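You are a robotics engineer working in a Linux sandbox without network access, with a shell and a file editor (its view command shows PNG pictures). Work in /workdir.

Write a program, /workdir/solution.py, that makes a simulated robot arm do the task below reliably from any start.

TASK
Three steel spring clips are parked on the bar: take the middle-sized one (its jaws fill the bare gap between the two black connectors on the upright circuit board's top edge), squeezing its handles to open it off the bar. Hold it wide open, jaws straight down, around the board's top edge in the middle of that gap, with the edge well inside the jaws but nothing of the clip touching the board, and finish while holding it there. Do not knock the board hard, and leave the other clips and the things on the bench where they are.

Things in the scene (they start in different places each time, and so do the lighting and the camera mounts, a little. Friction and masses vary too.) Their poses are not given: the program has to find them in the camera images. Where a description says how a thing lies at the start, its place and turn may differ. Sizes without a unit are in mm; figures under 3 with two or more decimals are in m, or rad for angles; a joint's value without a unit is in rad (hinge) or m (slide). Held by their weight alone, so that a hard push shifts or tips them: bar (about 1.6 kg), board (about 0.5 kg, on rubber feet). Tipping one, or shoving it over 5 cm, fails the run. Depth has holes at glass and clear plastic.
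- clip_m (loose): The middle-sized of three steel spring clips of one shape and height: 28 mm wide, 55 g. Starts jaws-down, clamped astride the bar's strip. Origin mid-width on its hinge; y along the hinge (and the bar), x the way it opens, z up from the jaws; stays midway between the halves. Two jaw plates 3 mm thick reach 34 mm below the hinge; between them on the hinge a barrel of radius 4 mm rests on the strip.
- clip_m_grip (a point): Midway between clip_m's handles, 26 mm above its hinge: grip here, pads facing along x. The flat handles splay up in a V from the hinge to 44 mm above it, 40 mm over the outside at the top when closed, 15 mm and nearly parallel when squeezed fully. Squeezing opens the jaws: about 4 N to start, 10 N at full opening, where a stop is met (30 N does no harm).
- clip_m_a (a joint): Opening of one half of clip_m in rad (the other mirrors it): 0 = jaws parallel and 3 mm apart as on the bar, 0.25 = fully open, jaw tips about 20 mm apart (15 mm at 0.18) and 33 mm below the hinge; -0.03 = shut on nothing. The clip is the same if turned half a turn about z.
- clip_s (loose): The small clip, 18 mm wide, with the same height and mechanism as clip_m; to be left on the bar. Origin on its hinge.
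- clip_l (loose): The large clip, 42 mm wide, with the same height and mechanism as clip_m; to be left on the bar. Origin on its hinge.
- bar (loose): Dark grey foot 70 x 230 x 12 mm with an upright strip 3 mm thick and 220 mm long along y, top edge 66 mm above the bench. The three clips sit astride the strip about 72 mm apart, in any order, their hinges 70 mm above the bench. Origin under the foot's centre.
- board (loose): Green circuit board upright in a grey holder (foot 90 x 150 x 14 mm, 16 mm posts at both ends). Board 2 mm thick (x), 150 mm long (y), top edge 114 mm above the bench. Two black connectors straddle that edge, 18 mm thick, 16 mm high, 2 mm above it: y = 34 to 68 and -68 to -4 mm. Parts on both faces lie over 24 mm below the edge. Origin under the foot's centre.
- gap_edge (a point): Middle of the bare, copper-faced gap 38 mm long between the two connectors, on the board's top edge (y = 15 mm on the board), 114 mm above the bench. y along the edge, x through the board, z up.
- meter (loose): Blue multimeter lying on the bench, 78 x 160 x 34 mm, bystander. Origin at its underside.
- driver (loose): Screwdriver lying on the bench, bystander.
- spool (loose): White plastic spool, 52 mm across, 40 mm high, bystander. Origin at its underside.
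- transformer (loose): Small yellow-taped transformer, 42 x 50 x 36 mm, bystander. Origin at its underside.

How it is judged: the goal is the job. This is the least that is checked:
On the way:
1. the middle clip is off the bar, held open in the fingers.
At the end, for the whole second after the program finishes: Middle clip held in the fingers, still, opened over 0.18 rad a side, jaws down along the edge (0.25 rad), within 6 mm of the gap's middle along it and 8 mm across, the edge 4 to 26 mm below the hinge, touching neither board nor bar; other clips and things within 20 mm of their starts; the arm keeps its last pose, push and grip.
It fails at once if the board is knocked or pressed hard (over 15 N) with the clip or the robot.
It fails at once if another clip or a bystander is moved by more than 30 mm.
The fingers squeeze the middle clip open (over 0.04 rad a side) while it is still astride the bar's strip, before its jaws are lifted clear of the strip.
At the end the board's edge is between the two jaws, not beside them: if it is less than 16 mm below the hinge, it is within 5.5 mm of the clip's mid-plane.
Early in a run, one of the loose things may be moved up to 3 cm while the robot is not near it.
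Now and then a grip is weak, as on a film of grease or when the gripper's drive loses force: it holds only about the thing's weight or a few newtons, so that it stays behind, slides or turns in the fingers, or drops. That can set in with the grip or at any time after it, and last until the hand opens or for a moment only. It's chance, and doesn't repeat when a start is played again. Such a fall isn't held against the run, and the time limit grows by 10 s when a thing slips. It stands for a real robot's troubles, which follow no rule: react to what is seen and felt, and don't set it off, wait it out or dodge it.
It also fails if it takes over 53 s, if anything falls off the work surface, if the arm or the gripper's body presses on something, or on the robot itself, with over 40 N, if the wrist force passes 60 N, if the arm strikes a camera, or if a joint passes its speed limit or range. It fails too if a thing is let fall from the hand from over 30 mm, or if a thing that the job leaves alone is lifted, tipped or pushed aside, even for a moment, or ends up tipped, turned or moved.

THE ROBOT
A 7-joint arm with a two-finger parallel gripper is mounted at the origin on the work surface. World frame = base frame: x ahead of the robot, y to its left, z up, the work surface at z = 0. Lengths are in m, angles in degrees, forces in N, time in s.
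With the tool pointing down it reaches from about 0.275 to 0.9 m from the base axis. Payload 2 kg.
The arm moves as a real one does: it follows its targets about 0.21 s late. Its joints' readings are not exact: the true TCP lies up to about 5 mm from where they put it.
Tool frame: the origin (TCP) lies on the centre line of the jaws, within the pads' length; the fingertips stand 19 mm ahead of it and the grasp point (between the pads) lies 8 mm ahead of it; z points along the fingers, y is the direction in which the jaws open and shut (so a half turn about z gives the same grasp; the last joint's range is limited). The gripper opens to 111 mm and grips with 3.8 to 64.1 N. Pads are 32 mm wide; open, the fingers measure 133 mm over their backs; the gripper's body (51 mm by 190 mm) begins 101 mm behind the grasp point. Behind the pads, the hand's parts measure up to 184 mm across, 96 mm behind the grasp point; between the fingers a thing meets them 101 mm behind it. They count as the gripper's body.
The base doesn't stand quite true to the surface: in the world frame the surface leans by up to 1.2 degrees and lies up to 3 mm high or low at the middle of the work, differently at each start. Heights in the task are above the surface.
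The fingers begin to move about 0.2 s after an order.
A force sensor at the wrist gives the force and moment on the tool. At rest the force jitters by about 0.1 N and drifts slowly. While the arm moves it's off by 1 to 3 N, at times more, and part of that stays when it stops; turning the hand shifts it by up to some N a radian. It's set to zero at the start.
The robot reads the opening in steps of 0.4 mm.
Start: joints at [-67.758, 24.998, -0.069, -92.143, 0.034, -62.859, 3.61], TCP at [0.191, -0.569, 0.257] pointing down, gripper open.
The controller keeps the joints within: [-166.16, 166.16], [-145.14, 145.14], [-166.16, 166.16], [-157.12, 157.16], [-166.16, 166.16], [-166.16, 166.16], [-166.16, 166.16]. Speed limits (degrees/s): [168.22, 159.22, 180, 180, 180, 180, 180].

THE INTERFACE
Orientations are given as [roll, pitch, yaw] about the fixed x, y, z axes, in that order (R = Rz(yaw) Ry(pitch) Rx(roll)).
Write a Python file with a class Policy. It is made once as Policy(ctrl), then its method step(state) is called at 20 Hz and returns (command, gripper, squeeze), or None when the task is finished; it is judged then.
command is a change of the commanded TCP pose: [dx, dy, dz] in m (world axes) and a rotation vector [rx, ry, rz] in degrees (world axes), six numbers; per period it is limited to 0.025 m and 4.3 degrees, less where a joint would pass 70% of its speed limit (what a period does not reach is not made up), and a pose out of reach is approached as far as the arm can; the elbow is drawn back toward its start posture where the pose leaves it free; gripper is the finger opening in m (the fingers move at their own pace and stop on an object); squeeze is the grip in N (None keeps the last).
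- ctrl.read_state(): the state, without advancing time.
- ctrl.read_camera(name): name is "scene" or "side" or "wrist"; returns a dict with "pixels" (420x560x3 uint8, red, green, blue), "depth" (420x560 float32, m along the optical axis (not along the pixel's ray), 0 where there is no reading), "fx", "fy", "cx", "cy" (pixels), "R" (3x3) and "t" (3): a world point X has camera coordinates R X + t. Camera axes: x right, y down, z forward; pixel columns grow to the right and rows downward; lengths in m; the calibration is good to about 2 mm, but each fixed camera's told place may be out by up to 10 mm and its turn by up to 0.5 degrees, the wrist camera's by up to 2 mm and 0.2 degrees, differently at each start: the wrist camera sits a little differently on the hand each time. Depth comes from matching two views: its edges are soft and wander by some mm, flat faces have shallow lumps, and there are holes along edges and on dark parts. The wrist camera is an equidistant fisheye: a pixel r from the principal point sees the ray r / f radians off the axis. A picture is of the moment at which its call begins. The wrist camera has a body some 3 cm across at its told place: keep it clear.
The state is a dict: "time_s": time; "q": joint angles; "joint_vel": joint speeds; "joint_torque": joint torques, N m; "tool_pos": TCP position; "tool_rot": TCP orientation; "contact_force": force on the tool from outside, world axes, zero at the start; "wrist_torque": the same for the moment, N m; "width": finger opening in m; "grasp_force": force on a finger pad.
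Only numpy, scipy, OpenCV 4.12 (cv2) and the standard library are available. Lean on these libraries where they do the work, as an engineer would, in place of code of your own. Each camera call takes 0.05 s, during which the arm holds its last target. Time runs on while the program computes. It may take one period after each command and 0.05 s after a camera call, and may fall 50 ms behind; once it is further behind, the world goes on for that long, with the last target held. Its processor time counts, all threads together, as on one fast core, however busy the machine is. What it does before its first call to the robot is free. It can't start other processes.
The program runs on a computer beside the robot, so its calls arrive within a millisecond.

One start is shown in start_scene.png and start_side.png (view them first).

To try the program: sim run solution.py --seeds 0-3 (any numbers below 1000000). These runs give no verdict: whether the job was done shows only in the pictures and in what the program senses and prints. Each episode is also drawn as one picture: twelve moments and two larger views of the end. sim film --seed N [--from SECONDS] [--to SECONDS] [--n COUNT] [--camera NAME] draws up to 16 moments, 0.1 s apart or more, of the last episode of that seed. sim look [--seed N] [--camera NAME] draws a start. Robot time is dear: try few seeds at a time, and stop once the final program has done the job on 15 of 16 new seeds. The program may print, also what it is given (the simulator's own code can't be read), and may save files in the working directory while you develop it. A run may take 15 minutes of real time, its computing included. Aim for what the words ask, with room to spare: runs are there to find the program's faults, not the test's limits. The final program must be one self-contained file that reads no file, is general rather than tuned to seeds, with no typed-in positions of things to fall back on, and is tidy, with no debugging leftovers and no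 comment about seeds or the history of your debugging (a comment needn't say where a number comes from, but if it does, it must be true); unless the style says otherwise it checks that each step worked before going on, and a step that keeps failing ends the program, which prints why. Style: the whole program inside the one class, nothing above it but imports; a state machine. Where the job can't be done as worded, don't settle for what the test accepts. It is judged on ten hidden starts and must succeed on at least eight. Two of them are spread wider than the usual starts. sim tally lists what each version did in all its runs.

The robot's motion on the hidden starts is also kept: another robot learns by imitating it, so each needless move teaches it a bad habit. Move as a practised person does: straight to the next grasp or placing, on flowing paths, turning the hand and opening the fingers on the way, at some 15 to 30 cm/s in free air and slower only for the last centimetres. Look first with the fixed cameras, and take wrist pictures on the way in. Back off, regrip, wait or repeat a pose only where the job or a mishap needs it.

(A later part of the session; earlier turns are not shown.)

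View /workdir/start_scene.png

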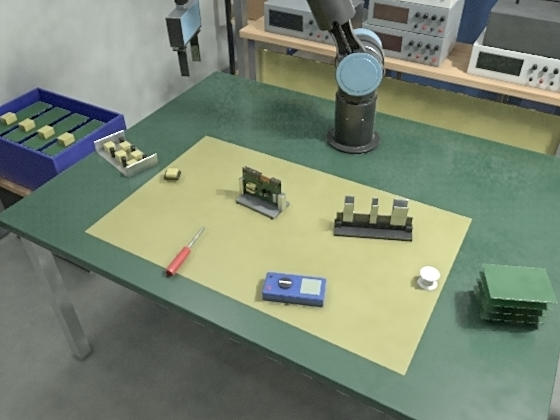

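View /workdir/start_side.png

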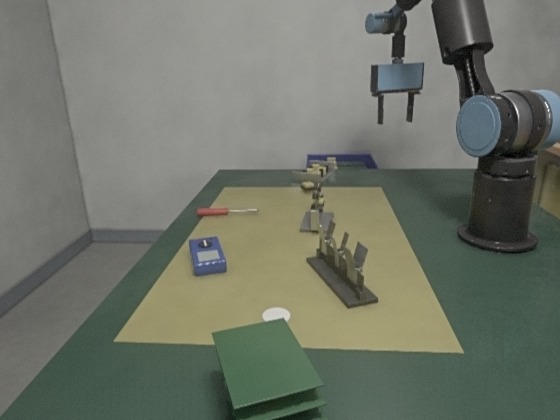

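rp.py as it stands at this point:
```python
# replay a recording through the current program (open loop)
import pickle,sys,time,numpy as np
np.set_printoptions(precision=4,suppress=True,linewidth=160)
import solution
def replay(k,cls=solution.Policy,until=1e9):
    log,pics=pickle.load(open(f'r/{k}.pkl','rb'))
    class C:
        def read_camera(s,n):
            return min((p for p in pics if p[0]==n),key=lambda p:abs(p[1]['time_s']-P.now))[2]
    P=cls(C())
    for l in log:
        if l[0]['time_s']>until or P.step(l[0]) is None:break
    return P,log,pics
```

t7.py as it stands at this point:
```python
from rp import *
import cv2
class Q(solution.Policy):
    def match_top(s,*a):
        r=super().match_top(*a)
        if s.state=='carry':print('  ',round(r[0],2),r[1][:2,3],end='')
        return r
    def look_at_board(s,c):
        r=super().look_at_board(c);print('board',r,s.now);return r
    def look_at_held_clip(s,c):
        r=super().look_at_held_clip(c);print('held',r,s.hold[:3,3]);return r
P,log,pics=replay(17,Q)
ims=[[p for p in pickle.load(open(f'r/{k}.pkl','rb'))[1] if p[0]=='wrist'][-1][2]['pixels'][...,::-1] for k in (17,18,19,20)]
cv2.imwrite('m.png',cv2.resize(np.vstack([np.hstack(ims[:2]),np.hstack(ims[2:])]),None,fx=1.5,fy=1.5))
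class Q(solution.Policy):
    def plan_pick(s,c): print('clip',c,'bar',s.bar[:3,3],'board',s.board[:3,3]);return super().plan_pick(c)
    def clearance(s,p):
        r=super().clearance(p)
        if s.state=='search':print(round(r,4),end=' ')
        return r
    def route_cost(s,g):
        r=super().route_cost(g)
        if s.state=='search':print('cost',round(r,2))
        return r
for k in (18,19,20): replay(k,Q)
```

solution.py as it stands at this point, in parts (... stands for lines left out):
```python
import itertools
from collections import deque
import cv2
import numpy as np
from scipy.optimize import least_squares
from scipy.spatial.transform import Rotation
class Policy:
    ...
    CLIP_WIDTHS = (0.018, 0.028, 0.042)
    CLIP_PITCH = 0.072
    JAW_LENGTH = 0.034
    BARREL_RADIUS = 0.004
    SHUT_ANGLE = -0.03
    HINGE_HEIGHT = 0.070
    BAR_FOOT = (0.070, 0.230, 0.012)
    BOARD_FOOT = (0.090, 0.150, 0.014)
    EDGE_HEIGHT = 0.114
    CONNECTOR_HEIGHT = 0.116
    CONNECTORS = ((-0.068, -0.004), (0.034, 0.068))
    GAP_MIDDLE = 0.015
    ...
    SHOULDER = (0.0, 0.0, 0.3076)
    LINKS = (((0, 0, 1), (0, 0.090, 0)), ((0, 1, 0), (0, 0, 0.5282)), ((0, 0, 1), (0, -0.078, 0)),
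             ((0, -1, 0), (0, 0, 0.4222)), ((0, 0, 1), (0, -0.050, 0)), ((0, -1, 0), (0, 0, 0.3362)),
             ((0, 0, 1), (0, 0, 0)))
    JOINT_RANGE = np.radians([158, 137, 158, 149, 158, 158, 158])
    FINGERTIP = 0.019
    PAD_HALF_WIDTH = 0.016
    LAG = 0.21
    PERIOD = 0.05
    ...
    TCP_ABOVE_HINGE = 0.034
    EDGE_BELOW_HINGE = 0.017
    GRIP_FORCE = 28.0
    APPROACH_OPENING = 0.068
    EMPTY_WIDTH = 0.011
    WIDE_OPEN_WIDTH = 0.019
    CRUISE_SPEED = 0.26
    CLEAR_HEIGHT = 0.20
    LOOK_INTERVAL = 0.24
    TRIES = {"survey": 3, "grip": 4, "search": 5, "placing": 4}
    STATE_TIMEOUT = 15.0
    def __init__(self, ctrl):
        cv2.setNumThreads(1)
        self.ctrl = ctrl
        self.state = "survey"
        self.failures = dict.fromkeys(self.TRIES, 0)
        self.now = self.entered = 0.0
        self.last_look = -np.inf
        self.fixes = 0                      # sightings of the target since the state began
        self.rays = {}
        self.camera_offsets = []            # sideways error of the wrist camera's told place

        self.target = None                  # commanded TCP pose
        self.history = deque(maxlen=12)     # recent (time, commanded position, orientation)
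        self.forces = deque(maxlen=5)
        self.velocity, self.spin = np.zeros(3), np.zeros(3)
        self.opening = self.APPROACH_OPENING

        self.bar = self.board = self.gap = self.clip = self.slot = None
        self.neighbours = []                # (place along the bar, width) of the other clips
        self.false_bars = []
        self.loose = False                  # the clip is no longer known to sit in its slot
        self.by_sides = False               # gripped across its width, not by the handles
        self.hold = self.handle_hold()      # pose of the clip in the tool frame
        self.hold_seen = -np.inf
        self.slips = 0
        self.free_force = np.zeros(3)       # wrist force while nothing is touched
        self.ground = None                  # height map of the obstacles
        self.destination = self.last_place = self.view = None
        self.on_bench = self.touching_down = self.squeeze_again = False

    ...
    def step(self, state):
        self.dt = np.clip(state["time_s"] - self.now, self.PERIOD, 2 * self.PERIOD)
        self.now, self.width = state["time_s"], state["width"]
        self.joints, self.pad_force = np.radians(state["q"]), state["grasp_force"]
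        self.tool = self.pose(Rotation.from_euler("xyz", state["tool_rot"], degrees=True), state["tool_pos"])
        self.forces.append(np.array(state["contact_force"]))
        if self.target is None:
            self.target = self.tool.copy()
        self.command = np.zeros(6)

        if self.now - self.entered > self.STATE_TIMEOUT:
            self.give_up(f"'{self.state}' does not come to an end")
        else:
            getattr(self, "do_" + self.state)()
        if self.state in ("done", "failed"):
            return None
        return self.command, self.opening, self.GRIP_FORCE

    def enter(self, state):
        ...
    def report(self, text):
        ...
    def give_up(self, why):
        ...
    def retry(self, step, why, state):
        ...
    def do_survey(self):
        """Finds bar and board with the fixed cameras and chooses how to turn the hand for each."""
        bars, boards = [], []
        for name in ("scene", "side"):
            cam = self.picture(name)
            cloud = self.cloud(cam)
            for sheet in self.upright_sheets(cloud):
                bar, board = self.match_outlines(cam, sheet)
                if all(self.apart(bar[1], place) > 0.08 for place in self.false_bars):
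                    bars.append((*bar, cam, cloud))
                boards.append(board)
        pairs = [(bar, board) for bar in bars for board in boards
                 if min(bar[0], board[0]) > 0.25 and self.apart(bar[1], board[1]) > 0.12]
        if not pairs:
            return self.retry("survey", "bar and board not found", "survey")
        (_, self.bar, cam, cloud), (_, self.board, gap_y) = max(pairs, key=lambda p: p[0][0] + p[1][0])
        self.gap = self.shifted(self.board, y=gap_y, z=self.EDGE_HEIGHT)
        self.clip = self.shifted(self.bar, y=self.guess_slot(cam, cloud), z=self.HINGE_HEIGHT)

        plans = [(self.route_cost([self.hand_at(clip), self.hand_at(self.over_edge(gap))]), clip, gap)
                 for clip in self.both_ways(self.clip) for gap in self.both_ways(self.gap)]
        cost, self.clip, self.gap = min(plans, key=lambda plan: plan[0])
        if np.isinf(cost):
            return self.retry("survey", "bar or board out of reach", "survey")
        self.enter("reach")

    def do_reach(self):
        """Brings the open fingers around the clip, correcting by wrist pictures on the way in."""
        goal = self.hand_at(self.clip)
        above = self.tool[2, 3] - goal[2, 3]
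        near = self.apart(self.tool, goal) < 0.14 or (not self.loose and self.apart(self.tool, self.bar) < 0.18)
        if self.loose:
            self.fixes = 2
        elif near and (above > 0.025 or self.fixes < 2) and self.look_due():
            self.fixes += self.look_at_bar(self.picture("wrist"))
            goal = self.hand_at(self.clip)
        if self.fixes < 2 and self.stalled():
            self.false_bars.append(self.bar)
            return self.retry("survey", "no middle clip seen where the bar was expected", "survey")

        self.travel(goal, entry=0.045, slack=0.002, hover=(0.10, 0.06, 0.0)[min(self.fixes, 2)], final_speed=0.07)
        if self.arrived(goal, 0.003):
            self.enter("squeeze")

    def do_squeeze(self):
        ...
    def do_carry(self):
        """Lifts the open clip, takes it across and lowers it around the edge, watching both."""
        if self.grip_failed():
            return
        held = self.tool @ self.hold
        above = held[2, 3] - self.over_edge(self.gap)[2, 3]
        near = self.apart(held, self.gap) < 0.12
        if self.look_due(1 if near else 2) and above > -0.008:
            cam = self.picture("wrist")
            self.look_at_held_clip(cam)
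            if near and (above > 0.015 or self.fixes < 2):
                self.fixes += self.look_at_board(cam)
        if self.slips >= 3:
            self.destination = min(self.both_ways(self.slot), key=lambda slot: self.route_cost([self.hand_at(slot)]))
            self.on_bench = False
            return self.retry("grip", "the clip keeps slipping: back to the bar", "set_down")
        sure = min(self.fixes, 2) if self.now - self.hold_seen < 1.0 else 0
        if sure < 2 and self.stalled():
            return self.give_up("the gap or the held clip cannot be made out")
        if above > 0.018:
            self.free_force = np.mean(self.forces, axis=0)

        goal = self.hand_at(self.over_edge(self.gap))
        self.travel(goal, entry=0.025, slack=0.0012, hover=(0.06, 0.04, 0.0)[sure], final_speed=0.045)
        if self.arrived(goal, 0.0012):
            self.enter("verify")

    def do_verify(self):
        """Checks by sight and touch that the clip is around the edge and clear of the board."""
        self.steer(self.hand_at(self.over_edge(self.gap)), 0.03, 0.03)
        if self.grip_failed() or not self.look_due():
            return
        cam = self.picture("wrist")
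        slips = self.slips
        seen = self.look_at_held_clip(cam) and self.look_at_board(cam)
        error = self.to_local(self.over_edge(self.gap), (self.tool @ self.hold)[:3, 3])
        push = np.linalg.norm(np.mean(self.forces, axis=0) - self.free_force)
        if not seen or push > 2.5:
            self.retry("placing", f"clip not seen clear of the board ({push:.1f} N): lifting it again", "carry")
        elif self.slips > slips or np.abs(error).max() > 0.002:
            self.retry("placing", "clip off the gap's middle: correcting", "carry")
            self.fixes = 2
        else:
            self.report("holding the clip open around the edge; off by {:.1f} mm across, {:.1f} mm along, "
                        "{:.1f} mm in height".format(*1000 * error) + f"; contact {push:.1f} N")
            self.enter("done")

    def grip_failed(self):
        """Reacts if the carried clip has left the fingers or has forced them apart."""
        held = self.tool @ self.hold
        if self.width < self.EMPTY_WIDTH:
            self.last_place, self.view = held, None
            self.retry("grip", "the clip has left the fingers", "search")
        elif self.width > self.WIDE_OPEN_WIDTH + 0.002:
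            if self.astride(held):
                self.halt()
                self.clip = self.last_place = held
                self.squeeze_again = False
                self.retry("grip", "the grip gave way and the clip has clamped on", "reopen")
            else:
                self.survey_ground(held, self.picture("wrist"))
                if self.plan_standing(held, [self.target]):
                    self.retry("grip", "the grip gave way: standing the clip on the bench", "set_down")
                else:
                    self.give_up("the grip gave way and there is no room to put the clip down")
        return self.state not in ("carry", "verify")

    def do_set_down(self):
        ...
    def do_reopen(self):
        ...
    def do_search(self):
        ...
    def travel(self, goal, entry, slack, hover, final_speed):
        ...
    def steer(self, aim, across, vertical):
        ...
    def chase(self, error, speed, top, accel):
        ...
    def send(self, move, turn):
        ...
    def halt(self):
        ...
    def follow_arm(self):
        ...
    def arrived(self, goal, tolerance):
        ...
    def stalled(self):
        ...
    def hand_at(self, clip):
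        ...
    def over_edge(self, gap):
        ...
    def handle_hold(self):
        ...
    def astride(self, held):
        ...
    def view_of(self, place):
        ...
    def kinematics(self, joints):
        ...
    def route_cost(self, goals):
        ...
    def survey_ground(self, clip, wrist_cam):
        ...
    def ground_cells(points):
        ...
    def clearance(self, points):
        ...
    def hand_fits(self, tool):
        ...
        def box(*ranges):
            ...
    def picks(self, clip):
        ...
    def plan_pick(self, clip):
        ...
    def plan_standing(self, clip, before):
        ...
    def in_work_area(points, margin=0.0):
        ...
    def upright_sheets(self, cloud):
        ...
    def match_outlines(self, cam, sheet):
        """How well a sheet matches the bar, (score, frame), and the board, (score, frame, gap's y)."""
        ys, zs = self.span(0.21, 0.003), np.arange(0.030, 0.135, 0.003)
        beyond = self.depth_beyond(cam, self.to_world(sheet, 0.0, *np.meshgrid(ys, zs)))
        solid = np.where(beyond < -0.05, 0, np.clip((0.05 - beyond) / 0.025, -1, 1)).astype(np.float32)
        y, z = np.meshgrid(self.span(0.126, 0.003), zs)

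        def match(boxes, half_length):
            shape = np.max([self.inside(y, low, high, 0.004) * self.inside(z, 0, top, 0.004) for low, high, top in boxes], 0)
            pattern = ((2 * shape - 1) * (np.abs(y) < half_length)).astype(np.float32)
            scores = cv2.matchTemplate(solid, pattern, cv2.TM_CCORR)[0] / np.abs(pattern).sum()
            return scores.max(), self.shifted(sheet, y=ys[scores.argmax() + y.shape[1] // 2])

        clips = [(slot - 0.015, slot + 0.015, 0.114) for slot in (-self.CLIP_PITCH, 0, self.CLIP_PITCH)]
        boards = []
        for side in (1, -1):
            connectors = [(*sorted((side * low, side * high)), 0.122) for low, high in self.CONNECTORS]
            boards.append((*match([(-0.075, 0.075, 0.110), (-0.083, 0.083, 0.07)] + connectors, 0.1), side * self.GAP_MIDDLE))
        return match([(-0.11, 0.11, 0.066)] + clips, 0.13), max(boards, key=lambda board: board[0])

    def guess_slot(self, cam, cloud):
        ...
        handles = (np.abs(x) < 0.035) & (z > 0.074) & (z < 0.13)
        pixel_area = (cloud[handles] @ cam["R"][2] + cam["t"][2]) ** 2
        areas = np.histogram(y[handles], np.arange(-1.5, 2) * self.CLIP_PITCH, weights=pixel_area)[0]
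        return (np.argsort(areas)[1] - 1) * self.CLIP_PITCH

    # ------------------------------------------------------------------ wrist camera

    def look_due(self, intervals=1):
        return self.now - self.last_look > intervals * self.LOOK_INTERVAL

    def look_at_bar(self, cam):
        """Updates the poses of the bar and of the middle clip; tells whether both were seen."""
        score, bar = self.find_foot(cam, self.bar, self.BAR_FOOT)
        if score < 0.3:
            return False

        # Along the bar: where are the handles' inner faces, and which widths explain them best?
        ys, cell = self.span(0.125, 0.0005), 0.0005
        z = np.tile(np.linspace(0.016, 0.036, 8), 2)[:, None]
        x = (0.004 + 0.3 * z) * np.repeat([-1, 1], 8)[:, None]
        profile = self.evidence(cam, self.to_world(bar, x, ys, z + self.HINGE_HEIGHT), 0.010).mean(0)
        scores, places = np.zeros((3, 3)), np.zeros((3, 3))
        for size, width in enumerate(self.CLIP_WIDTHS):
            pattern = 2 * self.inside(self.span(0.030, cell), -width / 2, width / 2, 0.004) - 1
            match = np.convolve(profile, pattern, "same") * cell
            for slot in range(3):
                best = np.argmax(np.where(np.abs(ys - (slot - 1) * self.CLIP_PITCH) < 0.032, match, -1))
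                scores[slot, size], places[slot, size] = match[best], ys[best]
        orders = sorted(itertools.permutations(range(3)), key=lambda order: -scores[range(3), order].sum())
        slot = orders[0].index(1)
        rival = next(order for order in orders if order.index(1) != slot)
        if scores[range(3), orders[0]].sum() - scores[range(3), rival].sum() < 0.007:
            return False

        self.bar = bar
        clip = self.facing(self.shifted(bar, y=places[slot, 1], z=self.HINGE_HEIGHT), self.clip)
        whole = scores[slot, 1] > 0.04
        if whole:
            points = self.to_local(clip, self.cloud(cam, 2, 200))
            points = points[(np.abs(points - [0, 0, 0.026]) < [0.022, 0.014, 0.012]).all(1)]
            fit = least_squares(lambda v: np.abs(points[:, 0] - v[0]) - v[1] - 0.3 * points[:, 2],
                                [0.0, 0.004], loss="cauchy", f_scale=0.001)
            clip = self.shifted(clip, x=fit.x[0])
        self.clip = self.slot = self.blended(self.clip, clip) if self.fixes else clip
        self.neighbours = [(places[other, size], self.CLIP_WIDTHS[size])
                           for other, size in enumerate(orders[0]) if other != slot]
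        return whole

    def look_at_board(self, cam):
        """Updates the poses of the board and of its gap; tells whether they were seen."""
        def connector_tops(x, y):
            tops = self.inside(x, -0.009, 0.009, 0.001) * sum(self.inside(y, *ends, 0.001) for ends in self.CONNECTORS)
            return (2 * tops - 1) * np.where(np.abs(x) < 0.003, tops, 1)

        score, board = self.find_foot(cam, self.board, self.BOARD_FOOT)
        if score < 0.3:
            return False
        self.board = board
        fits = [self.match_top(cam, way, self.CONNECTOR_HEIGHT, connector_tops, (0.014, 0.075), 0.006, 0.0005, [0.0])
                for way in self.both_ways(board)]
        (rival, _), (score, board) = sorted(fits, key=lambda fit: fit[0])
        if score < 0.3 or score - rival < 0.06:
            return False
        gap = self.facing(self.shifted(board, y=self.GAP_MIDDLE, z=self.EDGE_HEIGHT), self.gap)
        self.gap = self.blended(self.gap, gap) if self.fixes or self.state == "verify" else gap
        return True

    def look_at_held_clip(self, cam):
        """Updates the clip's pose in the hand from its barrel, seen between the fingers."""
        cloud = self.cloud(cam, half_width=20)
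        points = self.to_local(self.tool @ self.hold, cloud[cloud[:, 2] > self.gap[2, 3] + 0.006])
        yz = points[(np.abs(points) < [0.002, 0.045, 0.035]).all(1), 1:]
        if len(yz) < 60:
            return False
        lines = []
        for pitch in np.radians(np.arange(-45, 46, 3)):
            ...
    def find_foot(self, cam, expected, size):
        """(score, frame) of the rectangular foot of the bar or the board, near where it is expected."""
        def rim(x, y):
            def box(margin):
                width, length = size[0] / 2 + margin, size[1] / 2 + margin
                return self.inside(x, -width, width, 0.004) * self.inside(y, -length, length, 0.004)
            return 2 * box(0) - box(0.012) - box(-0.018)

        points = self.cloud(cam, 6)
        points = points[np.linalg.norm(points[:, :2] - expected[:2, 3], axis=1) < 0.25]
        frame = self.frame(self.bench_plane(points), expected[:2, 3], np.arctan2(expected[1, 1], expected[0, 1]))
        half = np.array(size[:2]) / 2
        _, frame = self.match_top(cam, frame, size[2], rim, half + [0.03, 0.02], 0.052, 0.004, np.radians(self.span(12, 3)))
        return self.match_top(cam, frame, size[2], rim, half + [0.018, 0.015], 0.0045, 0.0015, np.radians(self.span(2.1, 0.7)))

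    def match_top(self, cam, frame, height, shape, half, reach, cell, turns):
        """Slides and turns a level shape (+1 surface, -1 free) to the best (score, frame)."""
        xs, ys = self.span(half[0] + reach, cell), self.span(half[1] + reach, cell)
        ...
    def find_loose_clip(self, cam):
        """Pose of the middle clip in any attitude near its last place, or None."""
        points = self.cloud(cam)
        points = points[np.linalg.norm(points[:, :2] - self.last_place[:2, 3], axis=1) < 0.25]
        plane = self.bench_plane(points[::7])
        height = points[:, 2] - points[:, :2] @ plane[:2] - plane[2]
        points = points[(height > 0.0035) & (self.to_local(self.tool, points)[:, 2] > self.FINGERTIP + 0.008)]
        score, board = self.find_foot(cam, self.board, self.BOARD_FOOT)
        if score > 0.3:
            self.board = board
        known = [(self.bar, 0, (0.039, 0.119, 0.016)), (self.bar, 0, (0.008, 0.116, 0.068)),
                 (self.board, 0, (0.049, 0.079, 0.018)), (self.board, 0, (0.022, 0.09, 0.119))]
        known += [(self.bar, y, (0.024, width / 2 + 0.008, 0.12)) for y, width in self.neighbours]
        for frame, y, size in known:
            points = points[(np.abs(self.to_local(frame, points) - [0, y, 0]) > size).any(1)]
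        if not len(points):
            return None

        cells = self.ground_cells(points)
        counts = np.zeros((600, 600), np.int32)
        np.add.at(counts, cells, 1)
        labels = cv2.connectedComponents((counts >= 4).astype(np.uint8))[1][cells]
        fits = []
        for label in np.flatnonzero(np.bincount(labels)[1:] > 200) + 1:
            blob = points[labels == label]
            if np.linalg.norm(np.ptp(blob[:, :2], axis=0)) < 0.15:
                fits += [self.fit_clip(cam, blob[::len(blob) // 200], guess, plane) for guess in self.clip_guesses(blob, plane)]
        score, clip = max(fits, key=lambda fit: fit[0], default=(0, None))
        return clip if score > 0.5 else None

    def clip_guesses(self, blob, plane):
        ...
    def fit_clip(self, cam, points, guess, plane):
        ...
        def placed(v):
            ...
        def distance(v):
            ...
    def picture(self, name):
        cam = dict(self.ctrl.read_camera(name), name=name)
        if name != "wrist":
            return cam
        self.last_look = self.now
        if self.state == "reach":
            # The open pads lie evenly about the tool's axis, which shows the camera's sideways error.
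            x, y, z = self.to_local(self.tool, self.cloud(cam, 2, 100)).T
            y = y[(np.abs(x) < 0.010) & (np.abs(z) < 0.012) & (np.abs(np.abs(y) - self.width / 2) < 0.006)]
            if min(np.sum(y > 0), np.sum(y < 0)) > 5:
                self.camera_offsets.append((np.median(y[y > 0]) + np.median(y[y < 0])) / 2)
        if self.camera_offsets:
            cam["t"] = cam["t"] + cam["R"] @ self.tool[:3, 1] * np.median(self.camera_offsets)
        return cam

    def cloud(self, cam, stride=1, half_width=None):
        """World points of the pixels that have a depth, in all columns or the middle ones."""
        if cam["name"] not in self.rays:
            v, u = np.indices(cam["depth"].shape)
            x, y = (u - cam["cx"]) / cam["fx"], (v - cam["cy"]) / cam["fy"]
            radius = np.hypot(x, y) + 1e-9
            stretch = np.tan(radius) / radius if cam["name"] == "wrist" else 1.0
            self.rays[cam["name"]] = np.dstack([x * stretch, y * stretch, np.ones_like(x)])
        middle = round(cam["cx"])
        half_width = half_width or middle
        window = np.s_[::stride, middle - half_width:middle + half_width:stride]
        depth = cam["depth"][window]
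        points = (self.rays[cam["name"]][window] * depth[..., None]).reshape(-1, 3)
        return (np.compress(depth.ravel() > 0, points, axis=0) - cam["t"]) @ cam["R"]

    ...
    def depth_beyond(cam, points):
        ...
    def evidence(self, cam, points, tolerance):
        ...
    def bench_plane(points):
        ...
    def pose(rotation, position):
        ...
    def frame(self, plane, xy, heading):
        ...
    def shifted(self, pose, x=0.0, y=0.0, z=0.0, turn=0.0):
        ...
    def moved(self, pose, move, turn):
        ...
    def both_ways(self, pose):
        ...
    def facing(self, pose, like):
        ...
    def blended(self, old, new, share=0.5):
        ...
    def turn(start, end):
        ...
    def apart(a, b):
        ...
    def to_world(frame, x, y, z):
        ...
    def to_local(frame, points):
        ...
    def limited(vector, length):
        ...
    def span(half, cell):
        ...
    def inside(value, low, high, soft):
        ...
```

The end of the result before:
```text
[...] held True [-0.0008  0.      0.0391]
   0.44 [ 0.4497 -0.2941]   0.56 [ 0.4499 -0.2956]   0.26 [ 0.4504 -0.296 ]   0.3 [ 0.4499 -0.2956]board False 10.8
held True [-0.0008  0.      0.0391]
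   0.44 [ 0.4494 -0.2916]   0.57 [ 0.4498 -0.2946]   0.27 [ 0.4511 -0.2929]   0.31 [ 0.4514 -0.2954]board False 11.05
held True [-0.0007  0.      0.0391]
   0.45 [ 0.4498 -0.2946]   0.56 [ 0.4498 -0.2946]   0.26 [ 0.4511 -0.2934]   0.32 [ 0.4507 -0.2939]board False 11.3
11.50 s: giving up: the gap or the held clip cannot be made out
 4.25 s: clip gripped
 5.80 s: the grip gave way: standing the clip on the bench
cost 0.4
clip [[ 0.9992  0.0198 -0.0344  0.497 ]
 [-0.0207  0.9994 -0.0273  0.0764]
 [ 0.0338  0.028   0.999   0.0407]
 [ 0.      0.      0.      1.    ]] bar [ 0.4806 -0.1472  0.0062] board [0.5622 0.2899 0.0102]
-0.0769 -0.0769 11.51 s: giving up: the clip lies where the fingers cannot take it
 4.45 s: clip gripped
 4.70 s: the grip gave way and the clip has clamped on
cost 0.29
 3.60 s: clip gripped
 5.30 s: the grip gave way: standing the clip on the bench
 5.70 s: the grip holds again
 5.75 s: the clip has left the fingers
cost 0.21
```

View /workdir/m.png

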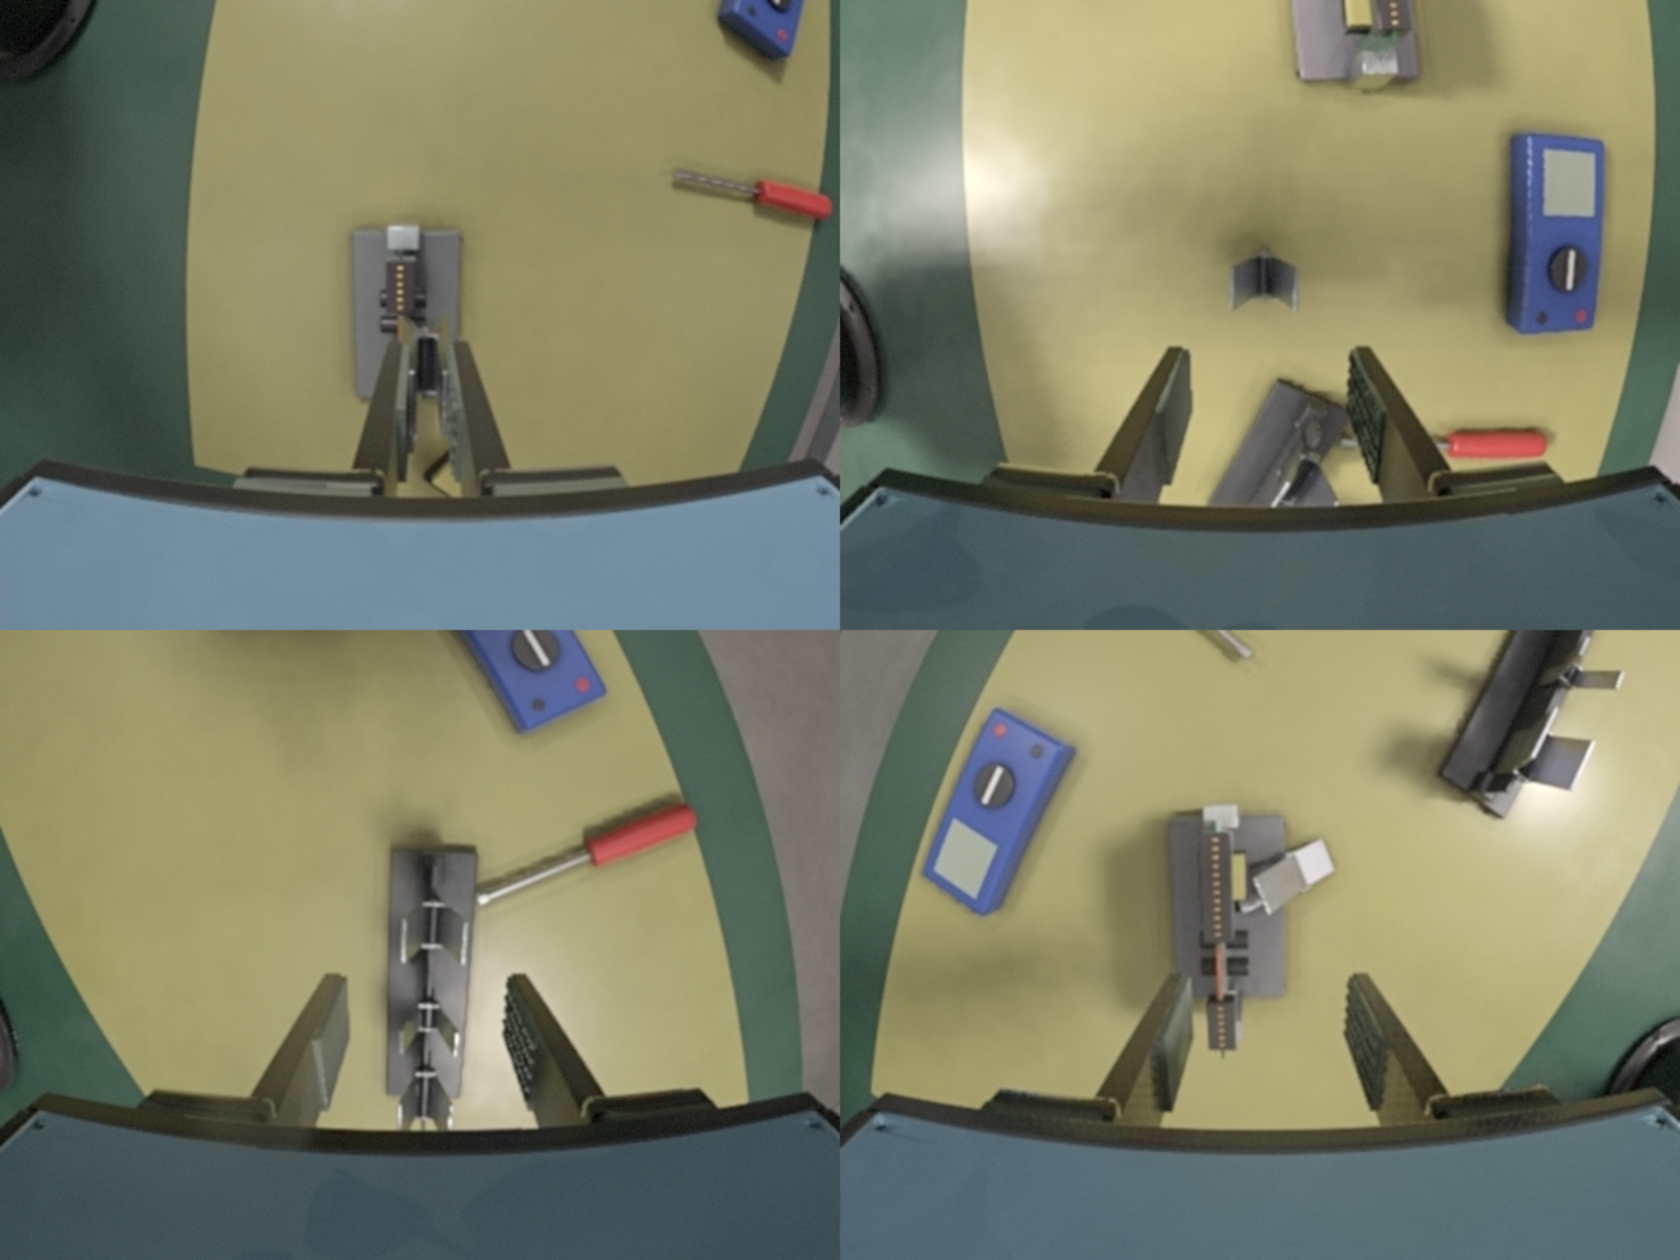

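```bash
cd /workdir; cat > ed.py <<'E'
class Ed:
    def __enter__(s): s.s=open('solution.py').read();return s.rep
    def rep(s,a,b,n=1):
        assert s.s.count(a)==n,(s.s.count(a),a)
        s.s=s.s.replace(a,b)
    def __exit__(s,t,*a):
        if t is None: open('solution.py','w').write(s.s)
E
python3 - <<'E'
from ed import Ed
with Ed() as rep:
    rep('''        self.dt = np.clip(state["time_s"] - self.now, self.PERIOD, 2 * self.PERIOD)
''','''        self.dt = self.PERIOD
''')
    rep('''        cam = dict(self.ctrl.read_camera(name), name=name)
        if name != "wrist":
            return cam
        self.last_look = self.now
''','''        cam = dict(self.ctrl.read_camera(name), name=name)
        if name != "wrist":
            return cam
        self.last_look = self.now
        self.dt = 2 * self.PERIOD       # the arm stood for a period, which the next command makes up
''')
    rep('''        score, board = self.find_foot(cam, self.board, self.BOARD_FOOT)
        if score < 0.3:
            return False
        self.board = board
        fits = [self.match_top(cam, way, self.CONNECTOR_HEIGHT, connector_tops, (0.014, 0.075), 0.006, 0.0005, [0.0])
                for way in self.both_ways(board)]
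        (rival, _), (score, board) = sorted(fits, key=lambda fit: fit[0])
        if score < 0.3 or score - rival < 0.06:
            return False
        gap = self.facing(self.shifted(board, y=self.GAP_MIDDLE, z=self.EDGE_HEIGHT), self.gap)
        self.gap = self.blended(self.gap, gap) if self.fixes or self.state == "verify" else gap
        return True
''','''        score, board = self.find_foot(cam, self.board, self.BOARD_FOOT)
        if score < 0.3:
            return False
        fits = [self.match_top(cam, way, self.CONNECTOR_HEIGHT, connector_tops, (0.014, 0.075), 0.006, 0.0005, [0.0])
                for way in self.both_ways(board)]
        # The foot is the same either way round; the connectors tell on which side the gap lies.
        (score, fitted), (rival, turned) = fits
        if abs(score - rival) > 0.06:
            self.gap_side_known = True
            if rival > score:
                score, fitted = rival, turned
        seen = self.gap_side_known and score > 0.25
        self.board = fitted if seen else self.facing(board, fitted)
        gap = self.facing(self.shifted(self.board, y=self.GAP_MIDDLE, z=self.EDGE_HEIGHT), self.gap)
        self.gap = self.blended(self.gap, gap)
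        return seen
''')
    rep('''(_, self.bar, cam, cloud), (_, self.board, gap_y) = max(pairs, key=lambda p: p[0][0] + p[1][0])
        self.gap = self.shifted(self.board, y=gap_y, z=self.EDGE_HEIGHT)''','''(_, self.bar, cam, cloud), (_, self.board) = max(pairs, key=lambda pair: pair[0][0] + pair[1][0])
        self.gap = self.shifted(self.board, y=self.GAP_MIDDLE, z=self.EDGE_HEIGHT)''')
    rep('''        """How well a sheet matches the bar, (score, frame), and the board, (score, frame, gap's y)."""''','''        """The best (score, frame) of the bar's outline in a sheet, and that of the board's."""''')
    rep('''        for side in (1, -1):
            connectors = [(*sorted((side * low, side * high)), 0.122) for low, high in self.CONNECTORS]
            boards.append((*match([(-0.075, 0.075, 0.110), (-0.083, 0.083, 0.07)] + connectors, 0.1), side * self.GAP_MIDDLE))
''','''        for side, turn in ((1, 0.0), (-1, np.pi)):
            connectors = [(*sorted((side * low, side * high)), 0.122) for low, high in self.CONNECTORS]
            score, board = match([(-0.075, 0.075, 0.110), (-0.083, 0.083, 0.07)] + connectors, 0.1)
            boards.append((score, self.shifted(board, turn=turn)))
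''')
    rep('''        self.false_bars = []
''','''        self.false_bars = []
        self.gap_side_known = False
''')
    rep("self.clip = self.slot = self.blended(self.clip, clip) if self.fixes else clip","self.clip = self.slot = self.blended(self.clip, clip)")
    rep('''        near = self.apart(held, self.gap) < 0.12
        if self.look_due(1 if near else 2) and above > -0.008:
            cam = self.picture("wrist")
            self.look_at_held_clip(cam)
            if near and (above > 0.015 or self.fixes < 2):
                self.fixes += self.look_at_board(cam)
''','''        if self.in_view(self.gap) and above > -0.008 and self.look_due():
            cam = self.picture("wrist")
            self.look_at_held_clip(cam)
            if above > 0.015 or self.fixes < 2:
                self.fixes += self.look_at_board(cam)
''')
    rep('''        near = self.apart(self.tool, goal) < 0.14 or (not self.loose and self.apart(self.tool, self.bar) < 0.18)
        if self.loose:
            self.fixes = 2
        elif near and (above > 0.025 or self.fixes < 2) and self.look_due():''','''        if self.loose:
            self.fixes = 2
        elif (self.in_view(self.clip) or self.in_view(self.bar)) and (above > 0.025 or self.fixes < 2) and self.look_due():''')
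    rep('''    def look_due(self, intervals=1):
        return self.now - self.last_look > intervals * self.LOOK_INTERVAL
''','''    def look_due(self):
        return self.now - self.last_look > self.LOOK_INTERVAL

    def in_view(self, thing):
        """Whether the thing is about under the wrist camera, which sits out along the tool's x."""
        return self.apart(self.shifted(self.tool, x=0.03), thing) < 0.16
''')
    rep('''                self.survey_ground(held, self.picture("wrist"))''','''                self.survey_ground(held, self.without_hand(self.picture("wrist")))''')
    rep('''        cam = self.picture("wrist")
        clip = self.find_loose_clip(cam)''','''        cam = self.without_hand(self.picture("wrist"))
        self.look_at_board(cam)
        clip = self.find_loose_clip(cam)''')
    rep('''        points = points[(height > 0.0035) & (self.to_local(self.tool, points)[:, 2] > self.FINGERTIP + 0.008)]
        score, board = self.find_foot(cam, self.board, self.BOARD_FOOT)
        if score > 0.3:
            self.board = board
''','''        points = points[height > 0.0035]
''')
    rep('''    def cloud(self, cam''','''    def without_hand(self, cam):
        """The wrist picture with no depth on the hand or on the soft edge around it."""
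        tips = cam["R"][2] @ self.shifted(self.tool, x=-self.PAD_HALF_WIDTH, z=self.FINGERTIP)[:3, 3] + cam["t"][2]
        hand = (cam["depth"] > 0) & (cam["depth"] < tips + 0.004)
        hand = cv2.dilate(hand.astype(np.uint8), np.ones((13, 13), np.uint8))
        return dict(cam, depth=np.where(hand, np.float32(0), cam["depth"]))

    def cloud(self, cam''')
    rep('''        points = self.cloud(cam, 6)
        points = points[np.linalg.norm(points[:, :2] - expected[:2, 3], axis=1) < 0.25]
''','''        points = self.cloud(cam, 6)
        points = points[np.linalg.norm(points[:, :2] - expected[:2, 3], axis=1) < 0.25]
        if np.sum(np.abs(points[:, 2]) < 0.04) < 200:
            return 0.0, expected
''')
E
cat > t8.py <<'E'
from rp import *
import cv2
def search(k):
    log,pics=pickle.load(open(f'r/{k}.pkl','rb'))
    t=[l[0]['time_s'] for l in log if l[2]=='carry'][0]
    P,_,_=replay(k,Q,t)
    for n,st,c,s in pics:
        if s=='search' and n=='wrist':
            P.now=st['time_s'];P.enter('search');P.last_place=P.pose(P.tool[:3,:3],st['tool_pos']);P.view=P.pose(solution.Rotation.from_euler('xyz',st['tool_rot'],degrees=True),st['tool_pos']);P.target=P.view.copy()
            t=time.time();P.step(st);print('\n',k,P.state,P.by_sides,time.time()-t,'\n',P.hand_at(P.clip),P.destination)
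    return P
class Q(solution.Policy):
    def plan_pick(s,c): print('clip',c);return super().plan_pick(c)
    def fit_clip(s,*a):
        r=super().fit_clip(*a);print('fit',round(r[0],2),r[1][:3,3],r[1][2,:3]);return r
    def hand_fits(s,t):
        s.v=1;r=super().hand_fits(t);s.v=0;print(r,end='; ');return r
    v=0
    def clearance(s,p):
        r=super().clearance(p)
        if s.v:print(round(r,4),end=' ')
        return r
    def route_cost(s,g):
        r=super().route_cost(g)
        if s.state=='search':print('cost',round(r,2),end='; ')
        return r
G=[search(k).ground[1][360:510,175:425] for k in map(int,sys.argv[1:])]
cv2.imwrite('m.png',cv2.resize(cv2.applyColorMap((np.vstack(G)*2000).astype(np.uint8),cv2.COLORMAP_TURBO),None,fx=3,fy=3,interpolation=0))
E
python3 t8.py 18 19 20; python3 t7.py | head -20 | tail -14; python3 t8.py 18 19 20 >/dev/null
```

View /workdir/m.png

```text
 4.25 s: clip gripped
fit -0.29 [0.491  0.0783 0.0399] [-0.4505 -0.128   0.8835]
fit 0.86 [0.4965 0.0765 0.0405] [0.0374 0.0229 0.999 ]
fit 0.82 [ 0.685  -0.0747  0.0209] [-0.3597  0.9103 -0.2048]
fit 0.7 [ 0.6735 -0.0771  0.0274] [-0.9133  0.4054  0.0403]
fit 0.79 [ 0.6814 -0.0763  0.0234] [ 0.2846  0.9208 -0.2666]
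fit 0.74 [ 0.6898 -0.075   0.0238] [-0.7774 -0.6287 -0.0173]
clip [[ 0.999   0.0216 -0.0379  0.4965]
 [-0.0224  0.9995 -0.022   0.0765]
 [ 0.0374  0.0229  0.999   0.0405]
 [ 0.      0.      0.      1.    ]]
0.0424 0.1125 True; cost 0.4; cost 1.19; cost 3.95; 0.0424 0.1056 True; cost inf; 11.51 s: clip found upright

 18 reach False 0.48868346214294434 
 [[ 0.0216  0.999   0.0379  0.4953]
 [ 0.9995 -0.0224  0.022   0.0757]
 [ 0.0229  0.0374 -0.999   0.0744]
 [ 0.      0.      0.      1.    ]] None
 4.45 s: clip gripped
fit 0.88 [ 0.5474 -0.2581  0.0682] [-0.0488  0.065   0.9967]
fit 0.44 [ 0.5486 -0.2575  0.0687] [ 0.2106 -0.0033  0.9776]
fit 0.8 [ 0.6181 -0.1259  0.0774] [0.0078 0.0397 0.9992]
fit -0.25 [ 0.6171 -0.1239  0.0845] [0.176  0.0619 0.9824]
fit 0.07 [0.7721 0.0073 0.041 ] [-0.746   0.6645  0.0443]
fit 0.33 [0.7647 0.0093 0.0354] [-0.9596  0.0473 -0.2774]
fit 0.39 [0.773  0.0034 0.0362] [ 0.9439  0.1575 -0.2903]
fit 0.38 [0.7689 0.0034 0.0355] [-0.9487 -0.1763 -0.2624]
fit 0.05 [0.7744 0.0055 0.0418] [ 0.7059  0.7069 -0.0449]
fit 0.38 [0.7778 0.0017 0.0356] [-0.9341 -0.1929 -0.3005]
fit 0.13 [0.7639 0.0149 0.0417] [-0.6583  0.7517 -0.0398]
fit 0.39 [0.7567 0.0158 0.0353] [-0.9506  0.1024 -0.2931]
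clip [[ 0.909   0.4165  0.0173  0.5474]
 [-0.414   0.9068 -0.0794 -0.2581]
 [-0.0488  0.065   0.9967  0.0682]
 [ 0.      0.      0.      1.    ]]
0.0579 0.075 True; cost 0.57; cost 1.72; cost 4.36; 0.0579 0.075 True; cost 2.76; cost 3.91; cost inf;  6.05 s: clip found upright

 19 reach False 0.7478249073028564 
 [[ 0.4165  0.909  -0.0173  0.548 ]
 [ 0.9068 -0.414   0.0794 -0.2608]
 [ 0.065  -0.0488 -0.9967  0.1021]
 [ 0.      0.      0.      1.    ]] None
 3.60 s: clip gripped
fit -0.21 [ 0.4426 -0.1273  0.0845] [ 0.3067 -0.2153  0.9271]
fit 0.44 [ 0.4447 -0.1263  0.0731] [-0.0361 -0.0072  0.9993]
fit -0.13 [0.545  0.0295 0.0351] [-0.3848  0.8704  0.307 ]
fit 0.81 [0.5436 0.0277 0.0271] [-0.8788 -0.0815  0.4702]
fit -0.2 [0.5416 0.0254 0.0342] [ 0.0034  0.9273 -0.3744]
fit 0.11 [0.5438 0.0303 0.0451] [-0.8956  0.0768 -0.4382]
clip [[ 0.3364 -0.8047  0.4892  0.5436]
 [ 0.3385  0.5881  0.7346  0.0277]
 [-0.8788 -0.0815  0.4702  0.0271]
 [ 0.      0.      0.      1.    ]]
-0.0897 False; -0.0897 False; -0.0817 False; -0.0817 False; -0.0978 False; -0.0978 False; -0.0891 False; -0.0891 False; -0.0856 False; -0.0856 False; -0.0776 False; -0.0776 False; -0.0978 False; -0.0978 False; -0.0898 False; -0.0898 False; -0.0978 False; -0.0978 False; -0.0898 False; -0.0898 False;  6.35 s: giving up: the clip lies where the fingers cannot take it

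 20 failed True 0.5064098834991455 
 [[-0.6584 -0.0297 -0.7521  0.4689]
 [-0.0126  0.9995 -0.0285 -0.2924]
 [ 0.7526 -0.0093 -0.6584  0.0957]
 [ 0.      0.      0.      1.    ]] None
10.50 s: the clip has slid 4 mm and turned 0 degrees
held True [-0.0051  0.      0.0393]
   0.42 [ 0.4484 -0.2937]   0.54 [ 0.4484 -0.2937]   0.25 [ 0.4459 -0.294 ]   0.22 [ 0.45  -0.294]board False 10.5
held True [-0.0045  0.      0.0392]
   0.44 [ 0.4484 -0.2937]   0.56 [ 0.4486 -0.2952]   0.3 [ 0.4487 -0.2962]   0.26 [ 0.4497 -0.296 ]board False 10.75
11.00 s: the clip has slid 4 mm and turned 0 degrees
held True [-0.0009  0.      0.0392]
   0.44 [ 0.4486 -0.2952]   0.57 [ 0.4486 -0.2952]   0.31 [ 0.4501 -0.2955]   0.27 [ 0.4503 -0.2924]board False 11.0
held True [-0.0008  0.      0.0391]
   0.45 [ 0.4486 -0.2952]   0.57 [ 0.4486 -0.2952]   0.31 [ 0.4495 -0.294 ]   0.26 [ 0.4499 -0.2935]board False 11.25
held True [-0.0006  0.      0.0391]
   0.45 [ 0.4486 -0.2952]   0.57 [ 0.4486 -0.2952]   0.32 [ 0.4495 -0.294 ]   0.26 [ 0.4499 -0.2935]board False 11.5
 4.25 s: clip gripped
 5.80 s: the grip gave way: standing the clip on the bench
```

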